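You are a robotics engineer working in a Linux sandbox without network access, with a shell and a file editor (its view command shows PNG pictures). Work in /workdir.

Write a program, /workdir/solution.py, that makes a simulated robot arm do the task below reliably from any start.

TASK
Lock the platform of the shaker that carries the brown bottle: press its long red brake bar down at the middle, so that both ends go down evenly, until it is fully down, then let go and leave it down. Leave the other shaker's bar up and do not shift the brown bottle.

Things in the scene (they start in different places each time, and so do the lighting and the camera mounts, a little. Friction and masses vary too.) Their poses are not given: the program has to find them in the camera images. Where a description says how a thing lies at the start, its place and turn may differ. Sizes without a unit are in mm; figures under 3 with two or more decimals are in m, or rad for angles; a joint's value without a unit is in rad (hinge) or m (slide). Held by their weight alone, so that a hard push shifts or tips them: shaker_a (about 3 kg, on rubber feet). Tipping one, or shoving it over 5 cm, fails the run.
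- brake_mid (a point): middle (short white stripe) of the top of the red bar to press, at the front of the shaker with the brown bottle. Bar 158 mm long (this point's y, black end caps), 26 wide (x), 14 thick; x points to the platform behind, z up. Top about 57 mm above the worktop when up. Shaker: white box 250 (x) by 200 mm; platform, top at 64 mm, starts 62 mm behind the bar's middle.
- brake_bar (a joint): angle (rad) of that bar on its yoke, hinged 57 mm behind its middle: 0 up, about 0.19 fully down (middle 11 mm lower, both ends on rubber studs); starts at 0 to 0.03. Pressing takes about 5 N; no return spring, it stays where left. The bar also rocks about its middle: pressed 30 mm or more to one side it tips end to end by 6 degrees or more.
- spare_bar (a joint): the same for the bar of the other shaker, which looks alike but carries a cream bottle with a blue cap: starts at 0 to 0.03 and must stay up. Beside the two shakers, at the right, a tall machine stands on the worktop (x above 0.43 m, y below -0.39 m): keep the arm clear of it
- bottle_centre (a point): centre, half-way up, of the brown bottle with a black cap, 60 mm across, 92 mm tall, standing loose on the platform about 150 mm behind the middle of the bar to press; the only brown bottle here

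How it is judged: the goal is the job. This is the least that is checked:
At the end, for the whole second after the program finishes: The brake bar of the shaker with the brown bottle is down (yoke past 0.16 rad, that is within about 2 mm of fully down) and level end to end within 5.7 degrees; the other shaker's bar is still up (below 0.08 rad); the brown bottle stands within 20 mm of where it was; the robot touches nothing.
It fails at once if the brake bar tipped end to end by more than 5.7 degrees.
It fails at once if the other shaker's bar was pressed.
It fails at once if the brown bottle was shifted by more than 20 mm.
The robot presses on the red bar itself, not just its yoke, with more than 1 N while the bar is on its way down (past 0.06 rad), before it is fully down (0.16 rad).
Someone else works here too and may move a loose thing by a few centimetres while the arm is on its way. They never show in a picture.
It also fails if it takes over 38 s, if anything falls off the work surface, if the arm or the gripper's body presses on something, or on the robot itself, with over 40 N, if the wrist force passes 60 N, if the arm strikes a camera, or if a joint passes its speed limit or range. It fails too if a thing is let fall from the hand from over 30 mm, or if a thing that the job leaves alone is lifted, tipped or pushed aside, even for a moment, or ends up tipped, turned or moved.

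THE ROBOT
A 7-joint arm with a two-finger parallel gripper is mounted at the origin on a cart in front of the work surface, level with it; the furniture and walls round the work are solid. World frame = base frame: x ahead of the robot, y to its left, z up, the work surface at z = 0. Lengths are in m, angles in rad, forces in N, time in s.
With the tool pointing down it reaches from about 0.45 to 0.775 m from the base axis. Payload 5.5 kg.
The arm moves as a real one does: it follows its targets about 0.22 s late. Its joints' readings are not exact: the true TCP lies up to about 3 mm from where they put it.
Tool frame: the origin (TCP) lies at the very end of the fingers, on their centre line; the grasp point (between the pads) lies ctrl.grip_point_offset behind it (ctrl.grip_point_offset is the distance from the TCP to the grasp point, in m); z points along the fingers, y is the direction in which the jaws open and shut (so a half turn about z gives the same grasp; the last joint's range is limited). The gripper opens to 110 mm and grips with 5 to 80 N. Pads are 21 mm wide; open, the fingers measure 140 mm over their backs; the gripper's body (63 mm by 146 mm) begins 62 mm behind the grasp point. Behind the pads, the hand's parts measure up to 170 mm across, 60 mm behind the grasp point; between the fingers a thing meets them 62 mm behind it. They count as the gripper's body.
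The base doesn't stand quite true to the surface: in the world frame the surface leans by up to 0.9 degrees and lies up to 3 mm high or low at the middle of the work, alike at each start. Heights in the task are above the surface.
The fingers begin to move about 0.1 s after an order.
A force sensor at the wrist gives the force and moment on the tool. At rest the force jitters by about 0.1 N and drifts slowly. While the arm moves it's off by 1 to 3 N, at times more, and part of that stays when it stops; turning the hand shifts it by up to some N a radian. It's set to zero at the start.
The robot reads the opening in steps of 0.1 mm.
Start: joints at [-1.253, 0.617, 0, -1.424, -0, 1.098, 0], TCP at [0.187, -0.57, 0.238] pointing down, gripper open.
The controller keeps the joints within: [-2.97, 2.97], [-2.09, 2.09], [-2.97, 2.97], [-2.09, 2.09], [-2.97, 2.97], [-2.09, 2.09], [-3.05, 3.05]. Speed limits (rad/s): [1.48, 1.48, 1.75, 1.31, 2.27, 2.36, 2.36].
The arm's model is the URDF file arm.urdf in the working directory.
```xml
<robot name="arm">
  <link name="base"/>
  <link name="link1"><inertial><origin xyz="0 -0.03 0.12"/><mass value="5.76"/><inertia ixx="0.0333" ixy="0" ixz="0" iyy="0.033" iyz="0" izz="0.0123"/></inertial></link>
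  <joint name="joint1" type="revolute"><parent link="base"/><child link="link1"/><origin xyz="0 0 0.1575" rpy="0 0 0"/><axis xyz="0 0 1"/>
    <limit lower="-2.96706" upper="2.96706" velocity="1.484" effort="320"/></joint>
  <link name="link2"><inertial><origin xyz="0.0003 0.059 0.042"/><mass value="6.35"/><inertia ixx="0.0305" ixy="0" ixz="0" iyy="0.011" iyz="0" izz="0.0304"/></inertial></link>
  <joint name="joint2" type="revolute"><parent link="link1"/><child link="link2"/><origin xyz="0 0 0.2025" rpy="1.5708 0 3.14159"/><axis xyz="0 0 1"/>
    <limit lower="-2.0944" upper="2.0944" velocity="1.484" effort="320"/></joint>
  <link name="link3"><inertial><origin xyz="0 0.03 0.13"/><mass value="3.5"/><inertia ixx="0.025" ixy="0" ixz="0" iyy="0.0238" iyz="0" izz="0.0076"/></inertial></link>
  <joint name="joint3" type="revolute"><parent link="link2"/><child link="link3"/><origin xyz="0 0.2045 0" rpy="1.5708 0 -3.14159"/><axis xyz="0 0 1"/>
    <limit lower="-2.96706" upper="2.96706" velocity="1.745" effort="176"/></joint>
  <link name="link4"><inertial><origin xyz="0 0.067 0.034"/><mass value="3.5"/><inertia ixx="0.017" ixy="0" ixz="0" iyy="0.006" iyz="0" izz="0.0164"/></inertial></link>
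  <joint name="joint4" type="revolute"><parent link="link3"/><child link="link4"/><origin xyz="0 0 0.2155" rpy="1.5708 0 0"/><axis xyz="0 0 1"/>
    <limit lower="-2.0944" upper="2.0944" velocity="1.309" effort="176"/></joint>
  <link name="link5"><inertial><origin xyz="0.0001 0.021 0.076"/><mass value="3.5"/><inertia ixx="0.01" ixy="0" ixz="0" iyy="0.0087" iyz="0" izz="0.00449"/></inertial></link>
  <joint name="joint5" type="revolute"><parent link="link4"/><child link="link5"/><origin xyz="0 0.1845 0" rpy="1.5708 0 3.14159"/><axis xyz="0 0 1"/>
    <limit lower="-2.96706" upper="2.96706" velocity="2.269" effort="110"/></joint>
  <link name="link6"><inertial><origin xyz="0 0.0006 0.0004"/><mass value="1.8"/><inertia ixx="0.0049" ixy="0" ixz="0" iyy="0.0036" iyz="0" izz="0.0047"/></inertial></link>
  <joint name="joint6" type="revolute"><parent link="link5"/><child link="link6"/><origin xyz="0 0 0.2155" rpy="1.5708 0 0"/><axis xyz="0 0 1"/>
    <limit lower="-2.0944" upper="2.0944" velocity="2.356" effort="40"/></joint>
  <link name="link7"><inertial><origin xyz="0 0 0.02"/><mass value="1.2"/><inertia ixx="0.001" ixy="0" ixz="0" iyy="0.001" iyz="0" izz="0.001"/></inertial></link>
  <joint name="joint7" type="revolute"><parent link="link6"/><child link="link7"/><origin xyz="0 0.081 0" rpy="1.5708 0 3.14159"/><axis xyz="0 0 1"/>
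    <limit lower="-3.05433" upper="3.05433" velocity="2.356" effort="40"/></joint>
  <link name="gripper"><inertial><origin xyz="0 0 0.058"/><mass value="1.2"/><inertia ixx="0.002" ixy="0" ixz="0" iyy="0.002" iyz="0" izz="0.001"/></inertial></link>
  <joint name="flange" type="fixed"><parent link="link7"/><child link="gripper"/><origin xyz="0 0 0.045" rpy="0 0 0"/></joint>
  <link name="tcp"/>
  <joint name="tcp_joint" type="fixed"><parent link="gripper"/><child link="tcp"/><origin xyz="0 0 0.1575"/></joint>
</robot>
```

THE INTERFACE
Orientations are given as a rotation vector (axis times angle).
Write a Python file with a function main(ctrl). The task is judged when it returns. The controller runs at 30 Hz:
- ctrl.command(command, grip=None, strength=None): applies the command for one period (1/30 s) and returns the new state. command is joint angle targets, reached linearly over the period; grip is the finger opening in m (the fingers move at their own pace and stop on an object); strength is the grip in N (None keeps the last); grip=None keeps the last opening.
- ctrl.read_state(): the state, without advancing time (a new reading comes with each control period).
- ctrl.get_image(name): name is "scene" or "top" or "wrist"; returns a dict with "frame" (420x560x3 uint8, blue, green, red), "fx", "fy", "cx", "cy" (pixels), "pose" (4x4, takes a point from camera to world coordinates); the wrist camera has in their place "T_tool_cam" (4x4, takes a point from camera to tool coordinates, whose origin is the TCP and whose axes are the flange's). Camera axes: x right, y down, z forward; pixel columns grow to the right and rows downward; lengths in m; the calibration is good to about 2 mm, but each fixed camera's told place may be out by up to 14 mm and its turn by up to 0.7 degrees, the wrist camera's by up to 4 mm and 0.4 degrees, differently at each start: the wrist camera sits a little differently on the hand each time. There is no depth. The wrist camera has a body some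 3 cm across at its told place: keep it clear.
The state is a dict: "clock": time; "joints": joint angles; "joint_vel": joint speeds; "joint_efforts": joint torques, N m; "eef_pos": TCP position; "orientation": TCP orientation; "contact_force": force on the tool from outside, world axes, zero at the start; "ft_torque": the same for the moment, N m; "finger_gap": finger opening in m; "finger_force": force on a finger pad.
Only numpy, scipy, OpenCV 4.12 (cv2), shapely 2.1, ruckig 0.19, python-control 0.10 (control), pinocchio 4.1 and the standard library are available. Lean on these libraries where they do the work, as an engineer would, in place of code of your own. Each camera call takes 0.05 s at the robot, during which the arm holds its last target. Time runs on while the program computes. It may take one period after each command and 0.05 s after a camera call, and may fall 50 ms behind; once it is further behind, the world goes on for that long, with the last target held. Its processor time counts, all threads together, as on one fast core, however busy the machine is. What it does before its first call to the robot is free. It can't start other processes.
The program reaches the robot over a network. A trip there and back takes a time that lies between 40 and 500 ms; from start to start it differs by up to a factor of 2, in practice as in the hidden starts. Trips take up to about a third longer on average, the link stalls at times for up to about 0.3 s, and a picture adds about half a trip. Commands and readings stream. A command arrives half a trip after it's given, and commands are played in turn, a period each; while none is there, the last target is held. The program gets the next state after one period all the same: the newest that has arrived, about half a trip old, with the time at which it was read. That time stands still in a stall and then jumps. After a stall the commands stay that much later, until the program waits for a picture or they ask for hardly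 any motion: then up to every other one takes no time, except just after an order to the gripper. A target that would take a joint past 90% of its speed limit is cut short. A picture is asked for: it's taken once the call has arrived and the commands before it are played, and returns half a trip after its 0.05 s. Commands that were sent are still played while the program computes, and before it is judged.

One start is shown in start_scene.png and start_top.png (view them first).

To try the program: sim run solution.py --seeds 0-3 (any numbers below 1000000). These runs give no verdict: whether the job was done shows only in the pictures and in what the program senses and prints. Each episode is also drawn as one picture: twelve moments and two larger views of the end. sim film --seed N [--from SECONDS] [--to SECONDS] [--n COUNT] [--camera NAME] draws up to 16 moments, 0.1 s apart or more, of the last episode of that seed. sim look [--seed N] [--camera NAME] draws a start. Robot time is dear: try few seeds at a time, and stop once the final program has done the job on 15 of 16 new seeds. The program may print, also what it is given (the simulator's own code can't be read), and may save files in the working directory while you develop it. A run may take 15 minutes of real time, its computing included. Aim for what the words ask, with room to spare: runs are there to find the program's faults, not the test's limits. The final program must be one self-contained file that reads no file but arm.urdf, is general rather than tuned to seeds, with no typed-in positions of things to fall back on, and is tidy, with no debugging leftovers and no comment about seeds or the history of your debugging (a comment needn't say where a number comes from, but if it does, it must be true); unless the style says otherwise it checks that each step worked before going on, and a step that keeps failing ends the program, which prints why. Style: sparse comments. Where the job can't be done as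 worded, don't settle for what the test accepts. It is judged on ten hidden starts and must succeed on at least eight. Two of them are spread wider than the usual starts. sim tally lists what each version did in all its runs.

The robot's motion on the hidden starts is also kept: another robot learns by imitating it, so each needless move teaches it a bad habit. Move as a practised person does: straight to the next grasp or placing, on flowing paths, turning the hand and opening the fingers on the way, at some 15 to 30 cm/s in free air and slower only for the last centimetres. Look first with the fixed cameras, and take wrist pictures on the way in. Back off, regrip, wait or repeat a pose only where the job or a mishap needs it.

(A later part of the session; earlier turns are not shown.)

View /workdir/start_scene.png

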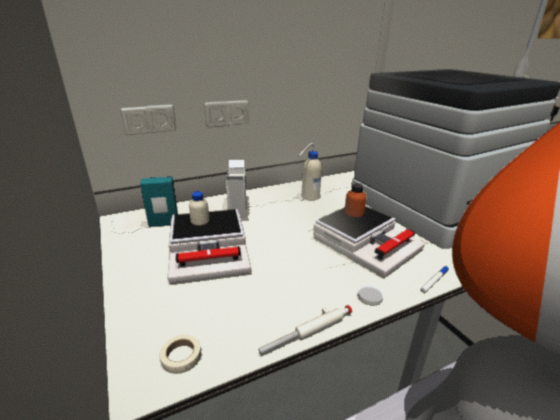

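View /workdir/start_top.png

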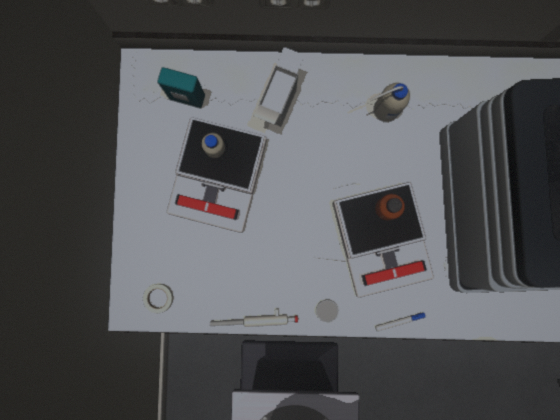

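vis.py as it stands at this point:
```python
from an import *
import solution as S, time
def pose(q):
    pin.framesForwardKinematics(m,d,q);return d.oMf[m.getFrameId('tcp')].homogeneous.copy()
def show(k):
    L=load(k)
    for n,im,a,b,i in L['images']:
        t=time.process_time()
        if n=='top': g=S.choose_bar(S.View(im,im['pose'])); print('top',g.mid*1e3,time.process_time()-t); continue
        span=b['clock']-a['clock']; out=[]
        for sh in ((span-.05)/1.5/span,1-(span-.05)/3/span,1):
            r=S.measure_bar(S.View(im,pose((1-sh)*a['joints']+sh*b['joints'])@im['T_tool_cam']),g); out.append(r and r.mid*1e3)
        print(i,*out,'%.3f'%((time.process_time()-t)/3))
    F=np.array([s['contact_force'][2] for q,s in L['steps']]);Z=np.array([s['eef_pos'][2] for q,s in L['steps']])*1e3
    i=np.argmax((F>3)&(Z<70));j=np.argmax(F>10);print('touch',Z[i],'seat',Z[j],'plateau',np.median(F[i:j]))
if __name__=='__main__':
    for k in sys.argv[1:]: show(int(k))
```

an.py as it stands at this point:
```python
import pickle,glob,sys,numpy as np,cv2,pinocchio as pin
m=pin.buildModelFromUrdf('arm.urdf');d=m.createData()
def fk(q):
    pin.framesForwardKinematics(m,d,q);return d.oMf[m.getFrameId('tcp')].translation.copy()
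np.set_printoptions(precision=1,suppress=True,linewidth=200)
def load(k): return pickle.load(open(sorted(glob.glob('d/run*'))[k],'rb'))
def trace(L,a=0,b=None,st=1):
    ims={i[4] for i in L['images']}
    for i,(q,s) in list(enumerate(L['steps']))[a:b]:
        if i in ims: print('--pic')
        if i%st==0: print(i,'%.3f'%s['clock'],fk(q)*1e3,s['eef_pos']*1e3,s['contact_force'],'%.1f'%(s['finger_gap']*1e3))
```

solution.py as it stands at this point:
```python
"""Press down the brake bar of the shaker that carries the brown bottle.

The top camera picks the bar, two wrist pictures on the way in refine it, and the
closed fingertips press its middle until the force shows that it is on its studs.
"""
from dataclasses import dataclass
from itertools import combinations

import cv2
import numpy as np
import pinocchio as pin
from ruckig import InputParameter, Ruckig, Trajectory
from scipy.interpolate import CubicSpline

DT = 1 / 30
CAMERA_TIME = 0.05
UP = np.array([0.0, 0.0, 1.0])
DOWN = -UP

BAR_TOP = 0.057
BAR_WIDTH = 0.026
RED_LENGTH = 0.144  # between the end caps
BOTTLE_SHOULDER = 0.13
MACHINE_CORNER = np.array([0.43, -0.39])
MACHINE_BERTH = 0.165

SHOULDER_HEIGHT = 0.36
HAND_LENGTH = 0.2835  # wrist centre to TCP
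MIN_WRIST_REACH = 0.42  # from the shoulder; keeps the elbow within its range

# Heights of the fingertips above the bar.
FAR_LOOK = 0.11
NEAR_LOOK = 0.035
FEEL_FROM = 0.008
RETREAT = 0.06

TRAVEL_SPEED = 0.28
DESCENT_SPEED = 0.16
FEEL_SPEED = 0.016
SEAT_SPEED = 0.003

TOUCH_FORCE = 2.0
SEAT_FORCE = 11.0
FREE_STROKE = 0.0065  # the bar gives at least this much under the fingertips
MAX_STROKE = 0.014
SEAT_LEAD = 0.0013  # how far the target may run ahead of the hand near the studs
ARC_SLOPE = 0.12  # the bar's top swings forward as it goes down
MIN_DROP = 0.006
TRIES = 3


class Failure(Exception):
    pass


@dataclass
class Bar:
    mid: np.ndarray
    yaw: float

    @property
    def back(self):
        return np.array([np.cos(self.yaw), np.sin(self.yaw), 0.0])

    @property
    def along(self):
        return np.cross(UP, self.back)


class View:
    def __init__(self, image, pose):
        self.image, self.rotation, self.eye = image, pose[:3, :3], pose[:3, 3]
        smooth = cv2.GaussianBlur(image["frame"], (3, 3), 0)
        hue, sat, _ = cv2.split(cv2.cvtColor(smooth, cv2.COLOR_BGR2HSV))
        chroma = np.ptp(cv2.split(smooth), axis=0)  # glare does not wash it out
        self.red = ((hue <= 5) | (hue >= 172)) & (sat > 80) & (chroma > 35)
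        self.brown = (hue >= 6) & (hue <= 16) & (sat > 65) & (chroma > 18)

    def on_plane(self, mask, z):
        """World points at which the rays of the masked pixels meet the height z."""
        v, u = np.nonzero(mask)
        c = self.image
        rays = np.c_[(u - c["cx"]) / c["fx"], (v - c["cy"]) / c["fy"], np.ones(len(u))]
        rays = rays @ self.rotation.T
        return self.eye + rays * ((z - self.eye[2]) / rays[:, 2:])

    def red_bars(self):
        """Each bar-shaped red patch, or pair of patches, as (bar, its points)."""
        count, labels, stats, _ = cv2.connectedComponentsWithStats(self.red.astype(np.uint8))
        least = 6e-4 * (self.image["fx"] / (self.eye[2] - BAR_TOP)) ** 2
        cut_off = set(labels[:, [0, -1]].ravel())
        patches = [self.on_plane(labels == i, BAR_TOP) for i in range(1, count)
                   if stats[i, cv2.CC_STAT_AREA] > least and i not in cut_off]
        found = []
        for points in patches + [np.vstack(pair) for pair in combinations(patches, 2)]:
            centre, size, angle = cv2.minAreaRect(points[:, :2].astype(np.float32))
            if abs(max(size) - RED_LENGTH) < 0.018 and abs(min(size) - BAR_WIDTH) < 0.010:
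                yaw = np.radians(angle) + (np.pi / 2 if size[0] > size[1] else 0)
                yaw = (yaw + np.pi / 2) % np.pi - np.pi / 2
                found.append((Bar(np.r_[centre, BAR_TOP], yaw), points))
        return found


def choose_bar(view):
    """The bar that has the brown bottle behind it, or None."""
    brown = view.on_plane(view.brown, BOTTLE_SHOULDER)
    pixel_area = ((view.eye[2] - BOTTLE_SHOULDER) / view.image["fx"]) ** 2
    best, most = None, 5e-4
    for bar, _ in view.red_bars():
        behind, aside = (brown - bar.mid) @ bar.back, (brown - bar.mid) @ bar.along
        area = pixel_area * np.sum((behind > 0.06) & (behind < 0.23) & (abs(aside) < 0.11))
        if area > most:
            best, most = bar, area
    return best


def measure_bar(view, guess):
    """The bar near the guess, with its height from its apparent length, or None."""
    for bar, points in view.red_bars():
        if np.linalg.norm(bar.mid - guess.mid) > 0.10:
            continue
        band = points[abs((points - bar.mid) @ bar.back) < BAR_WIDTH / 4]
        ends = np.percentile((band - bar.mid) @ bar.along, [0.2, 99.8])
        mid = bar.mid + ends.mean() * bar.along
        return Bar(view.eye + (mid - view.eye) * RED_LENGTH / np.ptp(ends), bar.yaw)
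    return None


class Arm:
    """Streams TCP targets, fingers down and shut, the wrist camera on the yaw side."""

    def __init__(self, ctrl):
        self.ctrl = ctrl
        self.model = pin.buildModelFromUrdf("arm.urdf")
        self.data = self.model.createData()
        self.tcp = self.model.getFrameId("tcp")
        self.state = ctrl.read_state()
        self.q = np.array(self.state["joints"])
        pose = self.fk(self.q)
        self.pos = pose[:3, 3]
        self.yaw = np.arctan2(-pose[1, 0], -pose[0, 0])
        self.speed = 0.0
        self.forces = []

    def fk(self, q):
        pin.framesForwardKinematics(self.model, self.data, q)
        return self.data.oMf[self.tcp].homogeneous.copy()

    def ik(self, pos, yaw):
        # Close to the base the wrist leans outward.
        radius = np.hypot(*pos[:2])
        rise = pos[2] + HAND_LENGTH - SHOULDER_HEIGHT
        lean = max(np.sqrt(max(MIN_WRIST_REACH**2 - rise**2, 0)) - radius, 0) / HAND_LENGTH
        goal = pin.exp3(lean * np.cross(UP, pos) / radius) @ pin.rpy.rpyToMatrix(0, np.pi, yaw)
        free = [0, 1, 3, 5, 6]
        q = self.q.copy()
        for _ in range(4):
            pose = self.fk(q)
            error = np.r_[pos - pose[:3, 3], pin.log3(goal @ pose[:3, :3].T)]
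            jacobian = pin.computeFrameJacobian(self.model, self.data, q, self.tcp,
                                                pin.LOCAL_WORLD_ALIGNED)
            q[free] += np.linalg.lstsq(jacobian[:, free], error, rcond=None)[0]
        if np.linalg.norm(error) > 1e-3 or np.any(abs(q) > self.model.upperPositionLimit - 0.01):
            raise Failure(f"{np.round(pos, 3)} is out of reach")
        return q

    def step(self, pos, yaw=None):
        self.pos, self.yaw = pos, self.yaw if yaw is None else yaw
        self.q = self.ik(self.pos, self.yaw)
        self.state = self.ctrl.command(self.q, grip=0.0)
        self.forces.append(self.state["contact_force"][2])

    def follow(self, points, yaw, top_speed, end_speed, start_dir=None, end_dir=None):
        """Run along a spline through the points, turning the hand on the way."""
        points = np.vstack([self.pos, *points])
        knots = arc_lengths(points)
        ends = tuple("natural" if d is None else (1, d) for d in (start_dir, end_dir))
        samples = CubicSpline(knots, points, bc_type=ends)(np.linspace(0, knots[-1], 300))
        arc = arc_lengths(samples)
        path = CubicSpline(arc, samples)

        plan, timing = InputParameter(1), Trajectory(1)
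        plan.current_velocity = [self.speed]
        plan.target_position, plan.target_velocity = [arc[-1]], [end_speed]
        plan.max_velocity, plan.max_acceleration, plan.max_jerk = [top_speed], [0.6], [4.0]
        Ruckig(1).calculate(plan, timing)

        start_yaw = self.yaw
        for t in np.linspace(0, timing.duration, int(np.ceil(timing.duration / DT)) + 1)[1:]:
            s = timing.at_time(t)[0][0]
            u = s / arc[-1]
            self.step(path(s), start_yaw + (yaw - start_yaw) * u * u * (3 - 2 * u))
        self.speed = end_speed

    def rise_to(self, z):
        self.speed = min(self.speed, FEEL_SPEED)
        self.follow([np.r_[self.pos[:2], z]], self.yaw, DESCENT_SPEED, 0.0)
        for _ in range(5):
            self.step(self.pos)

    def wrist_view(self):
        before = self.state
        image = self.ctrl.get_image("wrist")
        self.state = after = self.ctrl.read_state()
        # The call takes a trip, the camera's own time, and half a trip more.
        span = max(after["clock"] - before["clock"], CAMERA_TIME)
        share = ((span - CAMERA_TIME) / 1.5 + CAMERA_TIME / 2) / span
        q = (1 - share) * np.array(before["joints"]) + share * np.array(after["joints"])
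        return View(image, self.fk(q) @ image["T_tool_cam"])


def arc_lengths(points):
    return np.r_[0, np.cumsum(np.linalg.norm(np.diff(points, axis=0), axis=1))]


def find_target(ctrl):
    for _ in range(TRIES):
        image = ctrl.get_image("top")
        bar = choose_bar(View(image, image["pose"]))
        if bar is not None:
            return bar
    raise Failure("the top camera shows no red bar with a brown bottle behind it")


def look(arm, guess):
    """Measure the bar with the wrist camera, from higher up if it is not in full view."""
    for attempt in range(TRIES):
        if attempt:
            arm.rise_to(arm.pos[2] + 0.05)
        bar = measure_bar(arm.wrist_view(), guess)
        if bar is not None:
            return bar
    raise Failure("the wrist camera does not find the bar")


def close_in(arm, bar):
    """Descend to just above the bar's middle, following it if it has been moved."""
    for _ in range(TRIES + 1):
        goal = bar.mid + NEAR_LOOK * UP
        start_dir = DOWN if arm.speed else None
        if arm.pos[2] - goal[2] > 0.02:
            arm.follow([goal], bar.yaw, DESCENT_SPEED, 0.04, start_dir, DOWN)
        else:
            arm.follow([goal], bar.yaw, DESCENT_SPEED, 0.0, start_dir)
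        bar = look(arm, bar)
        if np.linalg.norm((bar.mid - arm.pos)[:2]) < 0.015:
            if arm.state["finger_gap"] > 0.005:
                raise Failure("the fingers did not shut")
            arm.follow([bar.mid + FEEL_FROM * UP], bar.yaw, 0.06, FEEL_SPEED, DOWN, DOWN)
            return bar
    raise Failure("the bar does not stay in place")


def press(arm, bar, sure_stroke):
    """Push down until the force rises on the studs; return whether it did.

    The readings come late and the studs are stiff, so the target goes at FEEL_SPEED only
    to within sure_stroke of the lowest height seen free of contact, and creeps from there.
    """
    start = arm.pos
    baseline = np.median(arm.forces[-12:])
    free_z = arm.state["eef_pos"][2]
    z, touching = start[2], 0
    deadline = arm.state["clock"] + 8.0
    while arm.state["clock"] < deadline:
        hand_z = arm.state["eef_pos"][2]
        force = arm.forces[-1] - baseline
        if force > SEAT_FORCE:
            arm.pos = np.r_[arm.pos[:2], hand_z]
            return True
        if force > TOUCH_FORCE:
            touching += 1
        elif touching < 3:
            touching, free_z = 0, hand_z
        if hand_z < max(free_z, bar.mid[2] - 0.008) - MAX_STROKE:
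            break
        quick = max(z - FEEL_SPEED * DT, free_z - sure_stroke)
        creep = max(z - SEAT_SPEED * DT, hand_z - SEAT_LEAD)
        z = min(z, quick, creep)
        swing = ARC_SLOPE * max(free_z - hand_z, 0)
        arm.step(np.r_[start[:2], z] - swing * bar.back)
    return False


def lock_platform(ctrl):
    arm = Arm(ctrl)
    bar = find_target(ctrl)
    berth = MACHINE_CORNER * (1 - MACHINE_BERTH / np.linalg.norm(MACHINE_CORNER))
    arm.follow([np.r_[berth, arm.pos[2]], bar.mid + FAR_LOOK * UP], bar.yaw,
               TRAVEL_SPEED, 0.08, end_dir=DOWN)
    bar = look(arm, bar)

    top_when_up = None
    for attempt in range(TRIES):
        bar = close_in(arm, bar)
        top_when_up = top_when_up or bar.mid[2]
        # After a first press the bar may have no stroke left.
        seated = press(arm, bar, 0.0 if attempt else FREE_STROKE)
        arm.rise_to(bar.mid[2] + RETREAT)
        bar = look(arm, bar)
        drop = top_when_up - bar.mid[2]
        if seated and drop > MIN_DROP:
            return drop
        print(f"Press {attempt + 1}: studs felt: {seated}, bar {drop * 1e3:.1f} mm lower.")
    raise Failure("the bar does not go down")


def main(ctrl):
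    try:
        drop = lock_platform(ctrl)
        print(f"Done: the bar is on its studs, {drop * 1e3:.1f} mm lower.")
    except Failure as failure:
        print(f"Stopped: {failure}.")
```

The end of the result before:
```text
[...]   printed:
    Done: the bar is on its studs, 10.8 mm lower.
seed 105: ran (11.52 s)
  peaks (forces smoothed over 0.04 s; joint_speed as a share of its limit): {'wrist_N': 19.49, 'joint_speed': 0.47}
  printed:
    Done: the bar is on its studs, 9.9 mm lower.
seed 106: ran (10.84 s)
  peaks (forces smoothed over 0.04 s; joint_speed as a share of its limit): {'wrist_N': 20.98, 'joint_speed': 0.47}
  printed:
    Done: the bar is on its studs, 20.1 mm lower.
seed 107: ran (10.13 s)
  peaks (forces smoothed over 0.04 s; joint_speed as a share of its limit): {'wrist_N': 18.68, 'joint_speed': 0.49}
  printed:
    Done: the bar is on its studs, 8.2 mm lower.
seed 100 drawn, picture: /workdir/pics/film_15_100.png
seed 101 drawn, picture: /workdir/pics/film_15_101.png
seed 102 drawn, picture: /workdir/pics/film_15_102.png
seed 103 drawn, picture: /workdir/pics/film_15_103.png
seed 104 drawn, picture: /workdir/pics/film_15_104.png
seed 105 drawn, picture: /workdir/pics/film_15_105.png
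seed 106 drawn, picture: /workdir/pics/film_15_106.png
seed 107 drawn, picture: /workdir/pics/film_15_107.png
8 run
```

```bash
cd /workdir; cat solution.py wrap.txt > dev.py; sim run dev.py --seeds 106; sim run dev.py --seeds 101; python vis.py -2 -1; python -c "
from an import *
for k in (-2,-1):
    L=load(k)
    for n,im,a,b,i in L['images']:
        print(n,i,a['clock'],b['clock'],a['eef_pos']*1e3,b['eef_pos']*1e3)
        if n=='wrist': trace(L,i-5,i+5)
for k in range(8):
    L=load(k);print([round(i[3]['clock']-i[2]['clock'],3) for i in L['images']], np.sort(np.diff([s['clock'] for q,s in L['steps']]))[-7:]*1e3)
"
```

```text
seed 106: ran (10.84 s)
  peaks (forces smoothed over 0.04 s; joint_speed as a share of its limit): {'wrist_N': 20.98, 'joint_speed': 0.47}
  printed:
    Done: the bar is on its studs, 20.1 mm lower.
    d/run_1799213358800223438.pkl
seed 106 drawn, picture: /workdir/pics/film_16_106.png
1 run
seed 101: ran (10.15 s)
  peaks (forces smoothed over 0.04 s; joint_speed as a share of its limit): {'wrist_N': 21.66, 'joint_speed': 0.52}
  printed:
    Done: the bar is on its studs, 15.3 mm lower.
    d/run_1799213367474040593.pkl
seed 101 drawn, picture: /workdir/pics/film_17_101.png
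1 run
top [523.7 -70.5  57. ] 0.007508340000000002
86 [516.7 -74.5  65.4] [520.9 -70.4  58.7] [528.9 -62.1  44.8] 0.006
106 [528.  -64.5  67.6] [527.4 -64.7  62. ] [526.  -65.1  49. ] 0.006
252 [526.8 -65.   44.2] [526.7 -65.   45.3] [526.7 -64.9  46.3] 0.006
touch 54.81765825141825 seat 46.00675025662584 plateau 6.571742333296797
top [ 554.5 -141.5   57. ] 0.006305116000000055
84 [ 546.5 -143.    57.1] [ 550.1 -141.2   50.6] [ 555.2 -138.6   41.1] 0.006
105 [ 552.4 -140.1   61.2] [ 552.  -140.1   57. ] [ 551.2 -140.1   49.1] 0.006
233 [ 551.7 -140.3   43.2] [ 551.7 -140.3   44.4] [ 551.6 -140.3   46. ] 0.006
touch 52.44501346616801 seat 44.746759800886174 plateau 6.188086546299351
top 0 0.0 0.15 [ 187.5 -570.   237.5] [ 187.5 -570.   237.5]
wrist 86 3.0167 3.3667 [ 490.4 -100.2  226.9] [521.1 -72.9 179.7]
81 2.883 [523.  -71.  179.1] [ 465.  -122.2  238.9] [-0.5  0.8  2.1] 0.4
82 2.917 [523.4 -70.8 175.6] [ 471.7 -116.4  236.6] [0.2 0.3 1.8] 0.4
83 2.950 [523.6 -70.6 172.5] [ 478.2 -110.7  233.9] [ 2.1 -0.2  2.1] 0.4
84 2.983 [523.7 -70.5 169.7] [ 484.5 -105.3  230.6] [-0.2 -0.9  0.4] 0.4
85 3.017 [523.7 -70.5 167. ] [ 490.4 -100.2  226.9] [0.8 0.4 1.3] 0.4
--pic
86 3.400 [523.7 -70.5 164.4] [521.7 -72.3 176.8] [ 1.2  0.1 -1.2] 0.4
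87 3.433 [523.6 -70.5 161.7] [522.2 -71.8 174.5] [ 0.2 -0.2 -1.7] 0.4
88 3.442 [523.5 -70.6 158.7] [522.3 -71.7 174. ] [ 0.4 -0.3 -1.6] 0.4
89 3.442 [523.4 -70.6 155.4] [522.3 -71.7 174. ] [ 0.4 -0.3 -1.6] 0.4
90 3.442 [523.1 -70.7 151.5] [522.3 -71.7 174. ] [ 0.4 -0.3 -1.6] 0.4
wrist 106 4.0333 4.4333 [523.1 -70.9 150.4] [519.3 -72.3 105.6]
101 3.900 [518.9 -72.4 103.6] [523.7 -70.6 160.5] [0.5 0.  1.3] 0.4
102 3.933 [518.8 -72.4 101.5] [523.6 -70.7 158.8] [-0.1 -0.7  1.4] 0.4
103 3.967 [518.8 -72.5  99.8] [523.5 -70.7 156.5] [-0.3  0.   1.3] 0.4
104 4.000 [518.8 -72.5  98.3] [523.3 -70.8 153.7] [ 0.  -0.5  0.3] 0.4
105 4.033 [518.8 -72.5  97. ] [523.1 -70.9 150.4] [ 0.2 -0.9  1.5] 0.4
--pic
106 4.475 [518.9 -72.4  95.7] [519.1 -72.4 103.2] [ 0.3  0.  -1. ] 0.4
107 4.508 [519.1 -72.2  94.2] [519.  -72.4 101.7] [-0.   0.2 -1.2] 0.4
108 4.542 [519.5 -71.9  92.6] [518.9 -72.4 100.5] [-0.   0.4 -0.8] 0.4
109 4.575 [520.1 -71.3  90.9] [518.9 -72.4  99.6] [-0.3  0.3 -0.8] 0.4
110 4.608 [520.9 -70.6  89.2] [518.9 -72.4  98.9] [-0.3 -0.1 -0. ] 0.4
wrist 252 9.3083 9.5 [526.8 -64.6 119.7] [526.7 -64.5 123.9]
247 9.175 [526.6 -64.5 124.8] [526.9 -64.6 110.7] [ 0.3 -0.7  1.5] 0.4
248 9.208 [526.6 -64.5 124.8] [526.9 -64.6 113.6] [0.4 0.2 1.7] 0.4
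249 9.242 [526.6 -64.5 124.8] [526.9 -64.6 116.1] [ 0.1 -0.1  1.2] 0.4
250 9.275 [526.6 -64.5 124.8] [526.9 -64.6 118.1] [-0.3  0.   1.2] 0.4
251 9.308 [526.6 -64.5 124.8] [526.8 -64.6 119.7] [-0.2  0.6  0.9] 0.4
top 0 0.0 0.175 [ 187.5 -570.   237.5] [ 187.5 -570.   237.5]
wrist 84 2.975 3.2417 [ 531.9 -152.   211.8] [ 551.7 -142.8  177.5]
79 2.850 [ 553.6 -141.9  179.1] [ 508.6 -162.7  227.9] [ 0.1 -0.2  0.7] 0.4
80 2.875 [ 554.1 -141.7  175.6] [ 514.  -160.2  225.1] [0.6 0.2 0.7] 0.4
81 2.900 [ 554.3 -141.6  172.5] [ 519.  -157.9  222.1] [ 1.1 -0.4  1.1] 0.4
82 2.942 [ 554.5 -141.5  169.7] [ 526.6 -154.5  216.6] [ 1.3 -0.   0.6] 0.4
83 2.975 [ 554.5 -141.5  167. ] [ 531.9 -152.   211.8] [0.8 0.6 1.7] 0.4
--pic
84 3.275 [ 554.5 -141.5  164.3] [ 552.4 -142.5  175. ] [-0.1  0.1 -0.5] 0.4
85 3.308 [ 554.4 -141.5  161.5] [ 552.9 -142.2  173. ] [ 0.3 -0.5 -1.3] 0.4
86 3.342 [ 554.3 -141.5  158.4] [ 553.3 -142.   171.5] [-0.1 -0.7 -0.8] 0.4
87 3.383 [ 554.1 -141.6  154.9] [ 553.7 -141.9  170.1] [ 0.3 -0.4 -0.3] 0.4
88 3.408 [ 553.8 -141.6  150.9] [ 553.8 -141.8  169.5] [-0.1 -0.3 -0.4] 0.4
wrist 105 3.9417 4.2667 [ 550.8 -142.   120.1] [ 548.5 -142.1   92.2]
100 3.808 [ 548.4 -142.1   95.6] [ 552.7 -141.8  138.9] [-0.2  0.2  1. ] 0.4
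101 3.833 [ 548.4 -142.1   93.4] [ 552.4 -141.8  135.4] [ 0.2 -0.5  1.5] 0.4
102 3.875 [ 548.3 -142.1   91.7] [ 551.8 -141.9  129.6] [-0.4 -0.   0.6] 0.4
103 3.908 [ 548.3 -142.1   90.2] [ 551.3 -141.9  124.8] [-0.2  0.1  0.6] 0.4
104 3.942 [ 548.3 -142.1   88.8] [ 550.8 -142.   120.1] [-0.8  0.1 -0.2] 0.4
--pic
105 4.317 [ 548.3 -142.1   87.5] [ 548.4 -142.1   91. ] [-0.5  0.1 -0.1] 0.4
106 4.333 [ 548.5 -142.1   86.2] [ 548.4 -142.1   90.7] [-0.4  0.6 -0.3] 0.4
107 4.375 [ 548.7 -141.9   84.5] [ 548.4 -142.1   90.1] [-0.5  0.   0.3] 0.4
108 4.417 [ 549.  -141.8   82.8] [ 548.3 -142.1   89.7] [-0.3 -0.   0.1] 0.4
109 4.442 [ 549.5 -141.5   80.9] [ 548.3 -142.1   89.5] [-0.5  0.1 -0.2] 0.4
wrist 233 8.5417 8.7833 [ 551.4 -140.2  112.4] [ 551.3 -140.1  118.3]
228 8.408 [ 551.2 -140.1  119.1] [ 551.5 -140.2  101.4] [0.6 0.7 0.3] 0.4
229 8.450 [ 551.2 -140.1  119.1] [ 551.5 -140.2  105.6] [ 0.3 -0.   0.8] 0.4
230 8.475 [ 551.2 -140.1  119.1] [ 551.5 -140.2  107.8] [-0.7 -0.1  0.5] 0.4
231 8.508 [ 551.2 -140.1  119.1] [ 551.5 -140.2  110.3] [-0.8 -0.2  1.2] 0.4
232 8.542 [ 551.2 -140.1  119.1] [ 551.4 -140.2  112.4] [-0.1 -0.2  0.9] 0.4
[0.117, 0.183, 0.183, 0.175, 0.167, 0.175] [ 41.7  41.7  58.3 200.  208.3 216.7 225. ]
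[0.142, 0.192, 0.183, 0.208, 0.208, 0.192] [ 50.   50.  125.  225.  233.3 233.4 250. ]
[0.117, 0.15, 0.142, 0.175] [ 41.6  41.7  41.7  41.7 166.7 183.3 183.3]
[0.142, 0.167, 0.167, 0.192] [ 41.7  41.7  41.7  50.  100.  200.  200. ]
[0.142, 0.292, 0.192, 0.175] [ 41.7  41.7  50.   50.  191.6 216.7 333.3]
[0.133, 0.333, 0.175, 0.167, 0.183, 0.158, 0.175] [ 41.7 191.7 200.  216.7 216.7 225.  366.7]
[0.15, 0.35, 0.4, 0.192] [ 41.7  41.7 150.  208.4 258.3 383.3 441.7]
[0.175, 0.267, 0.325, 0.242] [ 50.  50.  50.  50.  75. 300. 375.]
```

```bash
cd /workdir; python - <<'E'
s=open('solution.py').read()
def r(a,b):
    global s
    assert a in s,a; s=s.replace(a,b)
r('''        before = self.state
        image = self.ctrl.get_image("wrist")
        self.state = after = self.ctrl.read_state()
        # The call takes a trip, the camera's own time, and half a trip more.
        span = max(after["clock"] - before["clock"], CAMERA_TIME)
''','''        """A wrist picture, retaken if a stall leaves the moving hand's pose in doubt."""
        for _ in range(TRIES):
            before = self.state
            image = self.ctrl.get_image("wrist")
            self.state = after = self.ctrl.read_state()
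            span = max(after["clock"] - before["clock"], CAMERA_TIME)
            moved = np.linalg.norm(after["eef_pos"] - before["eef_pos"])
            if span < STALL_TIME or moved < 0.015:
                break
        # The call takes a trip, the camera's own time, and half a trip more.
''')
r('(1 - share) * np.array(before["joints"]) + share * np.array(after["joints"])','(1 - share) * before["joints"] + share * after["joints"]')
r("CAMERA_TIME = 0.05\n","CAMERA_TIME = 0.05\nSTALL_TIME = 0.26\n")
r("MIN_DROP = 0.006","MIN_DROP = 0.005")
r("Push down until the force rises on the studs; return whether it did.","Push down until the force rises on the studs; return (it did, height of first touch).")
r("            return True\n","            return True, free_z\n")
r("    return False\n","    return False, free_z\n")
r("    top_when_up = None\n","    top_when_up = -np.inf\n")
r("        top_when_up = top_when_up or bar.mid[2]\n","")
r('''        seated = press(arm, bar, 0.0 if attempt else FREE_STROKE)
''','''        seated, touch_z = press(arm, bar, 0.0 if attempt else FREE_STROKE)
        top_when_up = max(top_when_up, touch_z)
''')
open('solution.py','w').write(s)
E
sim run solution.py --seeds 200-207
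```

```text
seed 200: ran (10.37 s)
  peaks (forces smoothed over 0.04 s; joint_speed as a share of its limit): {'wrist_N': 17.73, 'joint_speed': 0.48}
  printed:
    Done: the bar is on its studs, 12.0 mm lower.
seed 201: ran (10.59 s)
  peaks (forces smoothed over 0.04 s; joint_speed as a share of its limit): {'wrist_N': 19.48, 'joint_speed': 0.48}
  printed:
    Done: the bar is on its studs, 11.9 mm lower.
seed 202: ran (10.39 s)
  peaks (forces smoothed over 0.04 s; joint_speed as a share of its limit): {'wrist_N': 18.77, 'joint_speed': 0.47}
  printed:
    Done: the bar is on its studs, 11.4 mm lower.
seed 203: ran (11.51 s)
  peaks (forces smoothed over 0.04 s; joint_speed as a share of its limit): {'wrist_N': 20.22, 'joint_speed': 0.47}
  printed:
    Done: the bar is on its studs, 14.6 mm lower.
seed 204: ran (10.68 s)
  peaks (forces smoothed over 0.04 s; joint_speed as a share of its limit): {'wrist_N': 19.73, 'joint_speed': 0.47}
  printed:
    Done: the bar is on its studs, 11.7 mm lower.
seed 205: ran (9.95 s)
  peaks (forces smoothed over 0.04 s; joint_speed as a share of its limit): {'wrist_N': 18.97, 'joint_speed': 0.46}
  printed:
    Done: the bar is on its studs, 7.8 mm lower.
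seed 206: ran (10.62 s)
  peaks (forces smoothed over 0.04 s; joint_speed as a share of its limit): {'wrist_N': 17.09, 'joint_speed': 0.47}
  printed:
    Done: the bar is on its studs, 10.9 mm lower.
seed 207: ran (10.97 s)
  peaks (forces smoothed over 0.04 s; joint_speed as a share of its limit): {'wrist_N': 20.15, 'joint_speed': 0.51}
  printed:
    Done: the bar is on its studs, 11.1 mm lower.
seed 200 drawn, picture: /workdir/pics/film_25_200.png
seed 201 drawn, picture: /workdir/pics/film_25_201.png
seed 202 drawn, picture: /workdir/pics/film_25_202.png
seed 203 drawn, picture: /workdir/pics/film_25_203.png
seed 204 drawn, picture: /workdir/pics/film_25_204.png
seed 205 drawn, picture: /workdir/pics/film_25_205.png
seed 206 drawn, picture: /workdir/pics/film_25_206.png
seed 207 drawn, picture: /workdir/pics/film_25_207.png
8 run
```

```bash
cd /workdir; sim run solution.py --seeds 208-215 | grep -v drawn; python -c "
import cv2,glob,numpy as np
for n,R in enumerate((range(200,208),range(208,216))):
    T=[]
    for s in R:
        f=cv2.imread(glob.glob(f'pics/film_*_{s}.png')[0]);T.append(np.hstack([f[675:,:][60:400,60:1120]]))
    cv2.imwrite(f'm{n}.png',np.vstack([np.hstack(T[i:i+2]) for i in range(0,8,2)]))
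"; sim tally
```

View /workdir/m0.png

View /workdir/m1.png

```text
seed 208: ran (11.07 s)
  peaks (forces smoothed over 0.04 s; joint_speed as a share of its limit): {'wrist_N': 19.4, 'joint_speed': 0.48}
  printed:
    Done: the bar is on its studs, 8.7 mm lower.
seed 209: ran (9.02 s)
  peaks (forces smoothed over 0.04 s; joint_speed as a share of its limit): {'wrist_N': 24.26, 'joint_speed': 0.46}
  printed:
    Done: the bar is on its studs, 8.0 mm lower.
seed 210: ran (9.58 s)
  peaks (forces smoothed over 0.04 s; joint_speed as a share of its limit): {'wrist_N': 18.18, 'joint_speed': 0.49}
  printed:
    Done: the bar is on its studs, 10.0 mm lower.
seed 211: ran (11.57 s)
  peaks (forces smoothed over 0.04 s; joint_speed as a share of its limit): {'wrist_N': 19.67, 'joint_speed': 0.45}
  printed:
    Done: the bar is on its studs, 10.9 mm lower.
seed 212: ran (9.81 s)
  peaks (forces smoothed over 0.04 s; joint_speed as a share of its limit): {'wrist_N': 20.37, 'joint_speed': 0.54}
  printed:
    Done: the bar is on its studs, 9.7 mm lower.
seed 213: ran (9.5 s)
  peaks (forces smoothed over 0.04 s; joint_speed as a share of its limit): {'wrist_N': 21.84, 'joint_speed': 0.48}
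  printed:
    Done: the bar is on its studs, 10.2 mm lower.
seed 214: ran (10.27 s)
  peaks (forces smoothed over 0.04 s; joint_speed as a share of its limit): {'wrist_N': 19.69, 'joint_speed': 0.47}
  printed:
    Done: the bar is on its studs, 11.5 mm lower.
seed 215: ran (10.43 s)
  peaks (forces smoothed over 0.04 s; joint_speed as a share of its limit): {'wrist_N': 22.9, 'joint_speed': 0.46}
  printed:
    Done: the bar is on its studs, 12.9 mm lower.
8 run
version 1, probe.py: 1 runs, on seeds 1; peak wrist force 0 N, highest fall 0 mm, largest shift of a thing to be left alone 0 mm
version 2, dev.py: 2 runs, on seeds 1-2; peak wrist force 51 N, highest fall 0 mm, largest shift of a thing to be left alone 0 mm
version 3, dev.py: 3 runs, on seeds 13-14,20; peak wrist force 21 N, highest fall 0 mm, largest shift of a thing to be left alone 0 mm
version 4, dev.py: 1 runs, on seeds 4; peak wrist force 20 N, highest fall 0 mm, largest shift of a thing to be left alone 0 mm
version 5, solution.py: 8 runs, on seeds 100-107; peak wrist force 22 N, highest fall 0 mm, largest shift of a thing to be left alone 0 mm
version 6, dev.py: 2 runs, on seeds 101,106; peak wrist force 22 N, highest fall 0 mm, largest shift of a thing to be left alone 0 mm
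version 7, solution.py as it stands: 16 runs, on seeds 200-215; peak wrist force 24 N, highest fall 0 mm, largest shift of a thing to be left alone 0 mm
```

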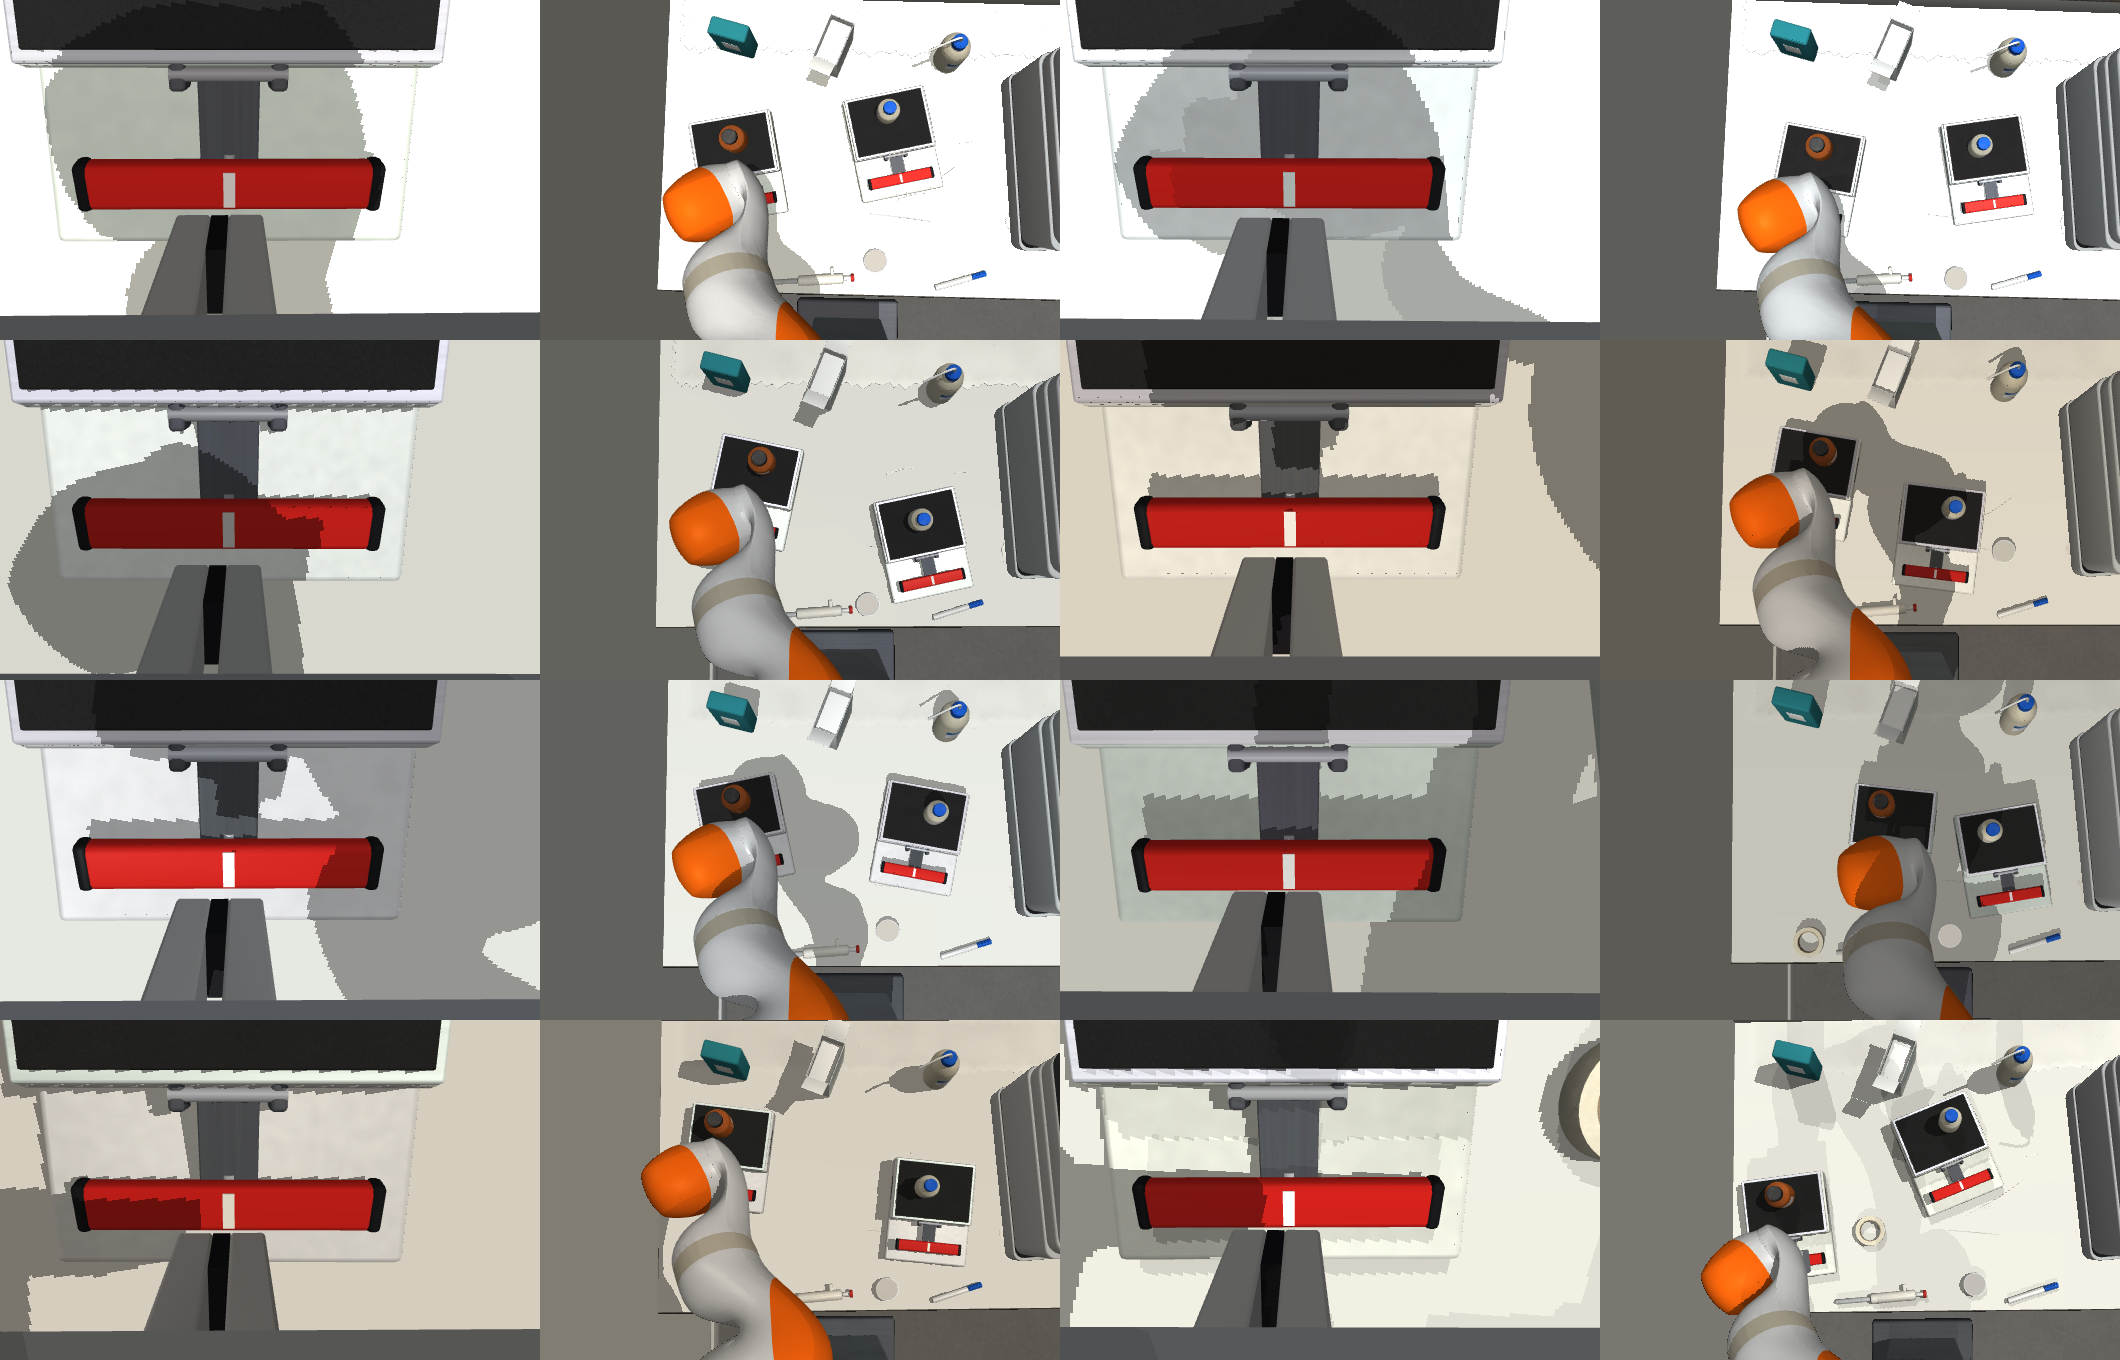

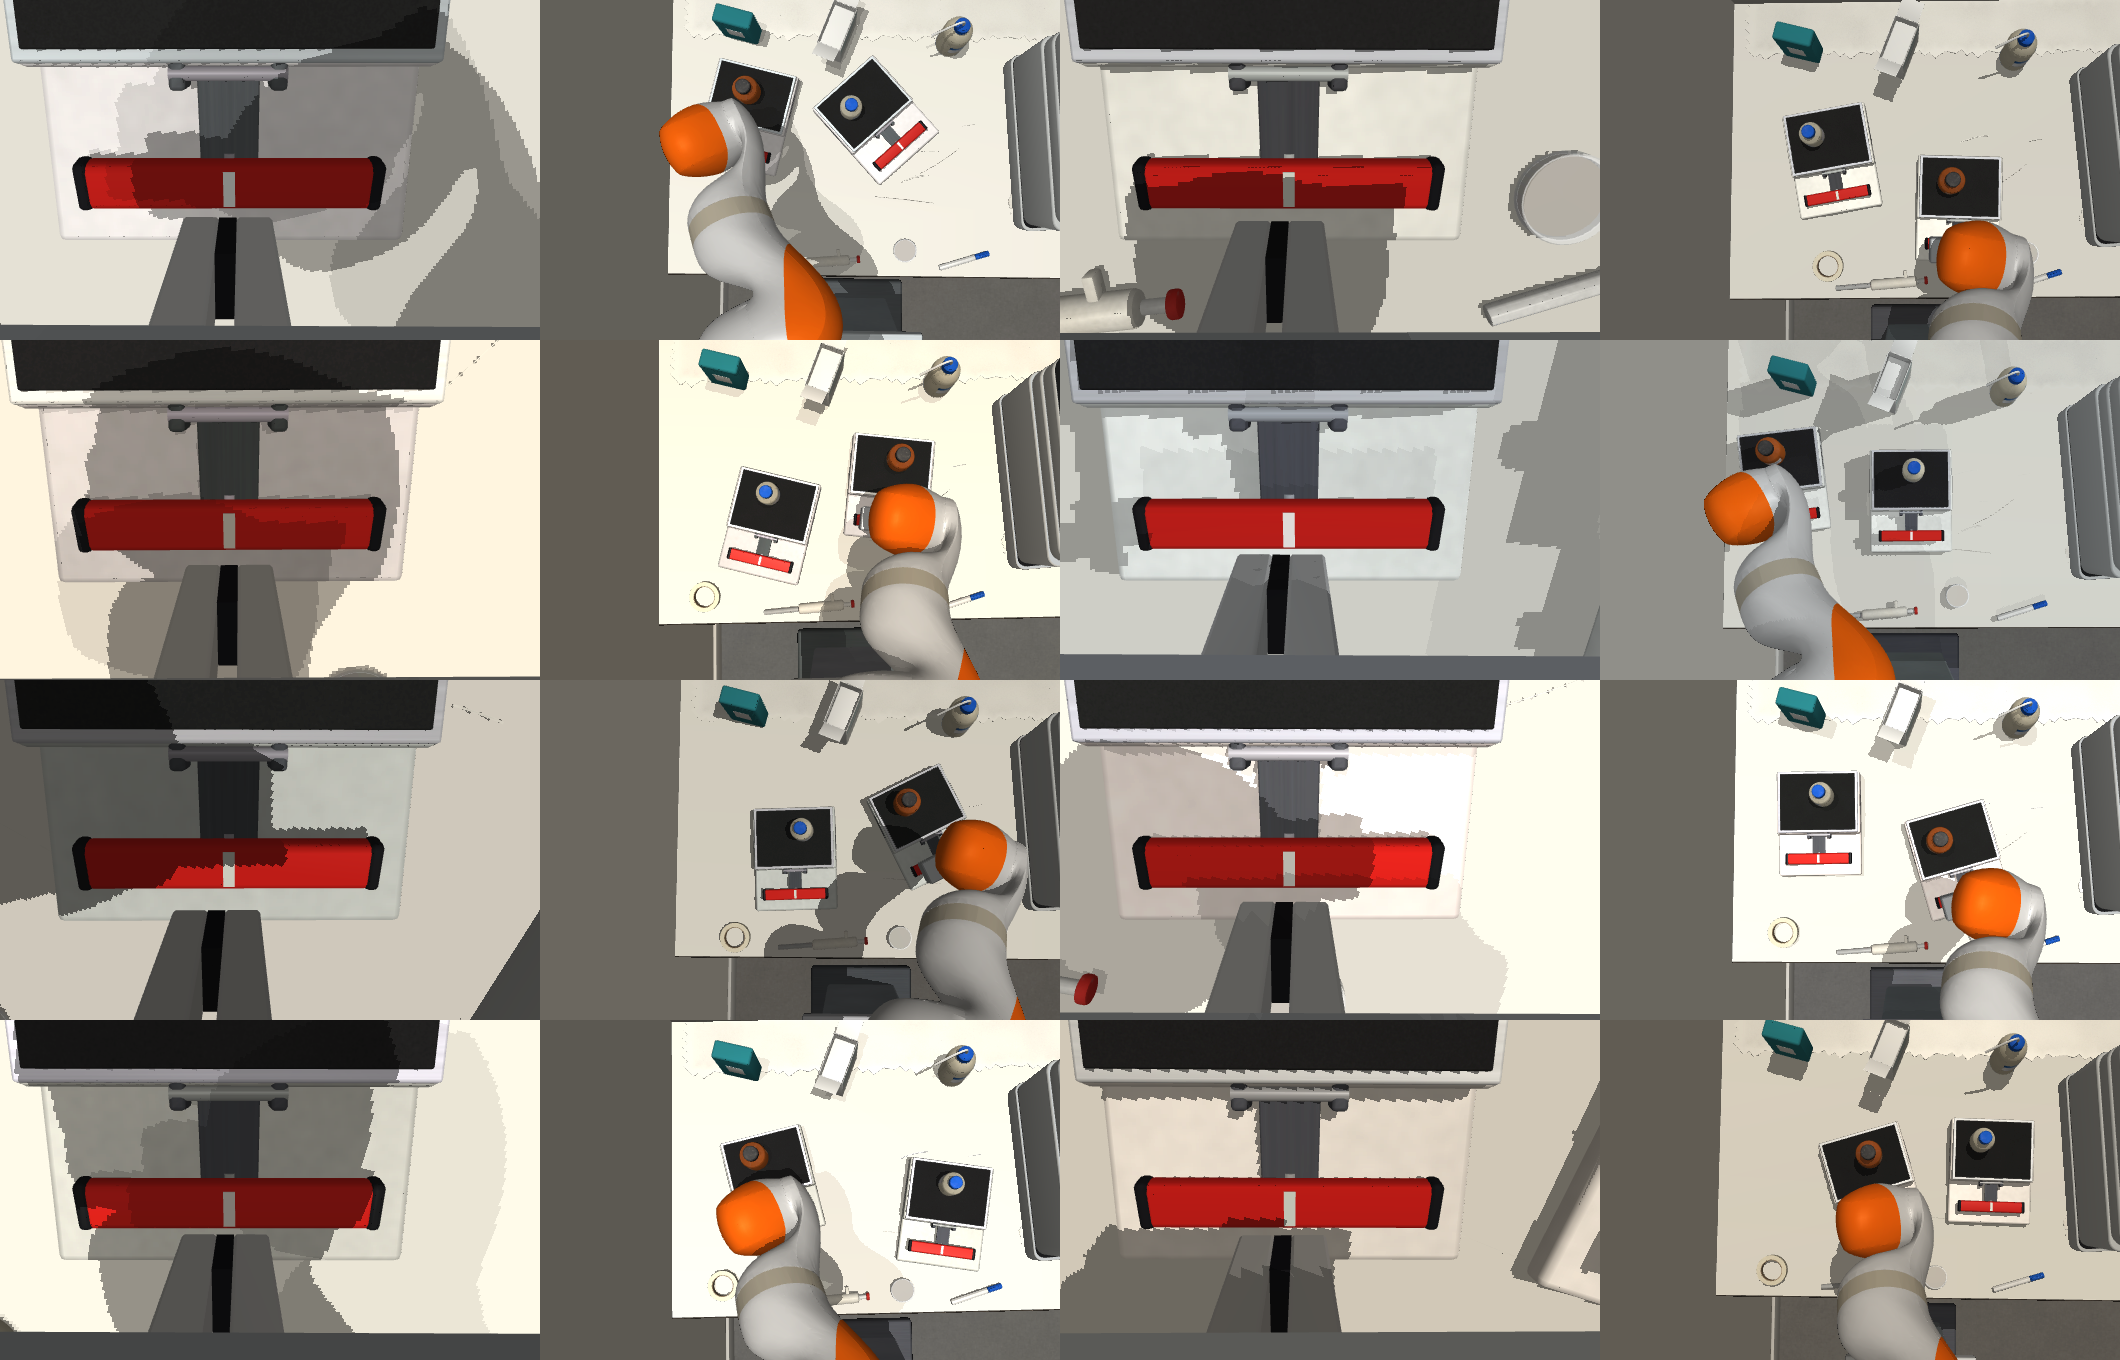

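```bash
cd /workdir; rm -rf d dev.py probe.py wrap.txt an.py vis.py m.png m0.png m1.png __pycache__; ls; sed -n '185,300p' solution.py
```

```text
arm.urdf
pics
solution.py
start_scene.png
start_top.png
        plan.target_position, plan.target_velocity = [arc[-1]], [end_speed]
        plan.max_velocity, plan.max_acceleration, plan.max_jerk = [top_speed], [0.6], [4.0]
        Ruckig(1).calculate(plan, timing)

        start_yaw = self.yaw
        for t in np.linspace(0, timing.duration, int(np.ceil(timing.duration / DT)) + 1)[1:]:
            s = timing.at_time(t)[0][0]
            u = s / arc[-1]
            self.step(path(s), start_yaw + (yaw - start_yaw) * u * u * (3 - 2 * u))
        self.speed = end_speed

    def rise_to(self, z):
        self.speed = min(self.speed, FEEL_SPEED)
        self.follow([np.r_[self.pos[:2], z]], self.yaw, DESCENT_SPEED, 0.0)
        for _ in range(5):
            self.step(self.pos)

    def wrist_view(self):
        """A wrist picture, retaken if a stall leaves the moving hand's pose in doubt."""
        for _ in range(TRIES):
            before = self.state
            image = self.ctrl.get_image("wrist")
            self.state = after = self.ctrl.read_state()
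            span = max(after["clock"] - before["clock"], CAMERA_TIME)
            moved = np.linalg.norm(after["eef_pos"] - before["eef_pos"])
            if span < STALL_TIME or moved < 0.015:
                break
        # The call takes a trip, the camera's own time, and half a trip more.
        share = ((span - CAMERA_TIME) / 1.5 + CAMERA_TIME / 2) / span
        q = (1 - share) * before["joints"] + share * after["joints"]
        return View(image, self.fk(q) @ image["T_tool_cam"])


def arc_lengths(points):
    return np.r_[0, np.cumsum(np.linalg.norm(np.diff(points, axis=0), axis=1))]


def find_target(ctrl):
    for _ in range(TRIES):
        image = ctrl.get_image("top")
        bar = choose_bar(View(image, image["pose"]))
        if bar is not None:
            return bar
    raise Failure("the top camera shows no red bar with a brown bottle behind it")


def look(arm, guess):
    """Measure the bar with the wrist camera, from higher up if it is not in full view."""
    for attempt in range(TRIES):
        if attempt:
            arm.rise_to(arm.pos[2] + 0.05)
        bar = measure_bar(arm.wrist_view(), guess)
        if bar is not None:
            return bar
    raise Failure("the wrist camera does not find the bar")


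def close_in(arm, bar):
    """Descend to just above the bar's middle, following it if it has been moved."""
    for _ in range(TRIES + 1):
        goal = bar.mid + NEAR_LOOK * UP
        start_dir = DOWN if arm.speed else None
        if arm.pos[2] - goal[2] > 0.02:
            arm.follow([goal], bar.yaw, DESCENT_SPEED, 0.04, start_dir, DOWN)
        else:
            arm.follow([goal], bar.yaw, DESCENT_SPEED, 0.0, start_dir)
        bar = look(arm, bar)
        if np.linalg.norm((bar.mid - arm.pos)[:2]) < 0.015:
            if arm.state["finger_gap"] > 0.005:
                raise Failure("the fingers did not shut")
            arm.follow([bar.mid + FEEL_FROM * UP], bar.yaw, 0.06, FEEL_SPEED, DOWN, DOWN)
            return bar
    raise Failure("the bar does not stay in place")


def press(arm, bar, sure_stroke):
    """Push down until the force rises on the studs; return (it did, height of first touch).

    The readings come late and the studs are stiff, so the target goes at FEEL_SPEED only
    to within sure_stroke of the lowest height seen free of contact, and creeps from there.
    """
    start = arm.pos
    baseline = np.median(arm.forces[-12:])
    free_z = arm.state["eef_pos"][2]
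    z, touching = start[2], 0
    deadline = arm.state["clock"] + 8.0
    while arm.state["clock"] < deadline:
        hand_z = arm.state["eef_pos"][2]
        force = arm.forces[-1] - baseline
        if force > SEAT_FORCE:
            arm.pos = np.r_[arm.pos[:2], hand_z]
            return True, free_z
        if force > TOUCH_FORCE:
            touching += 1
        elif touching < 3:
            touching, free_z = 0, hand_z
        if hand_z < max(free_z, bar.mid[2] - 0.008) - MAX_STROKE:
            break
        quick = max(z - FEEL_SPEED * DT, free_z - sure_stroke)
        creep = max(z - SEAT_SPEED * DT, hand_z - SEAT_LEAD)
        z = min(z, quick, creep)
        swing = ARC_SLOPE * max(free_z - hand_z, 0)
        arm.step(np.r_[start[:2], z] - swing * bar.back)
    return False, free_z


def lock_platform(ctrl):
    arm = Arm(ctrl)
    bar = find_target(ctrl)
    berth = MACHINE_CORNER * (1 - MACHINE_BERTH / np.linalg.norm(MACHINE_CORNER))
    arm.follow([np.r_[berth, arm.pos[2]], bar.mid + FAR_LOOK * UP], bar.yaw,
               TRAVEL_SPEED, 0.08, end_dir=DOWN)
    bar = look(arm, bar)

    top_when_up = -np.inf
    for attempt in range(TRIES):
```

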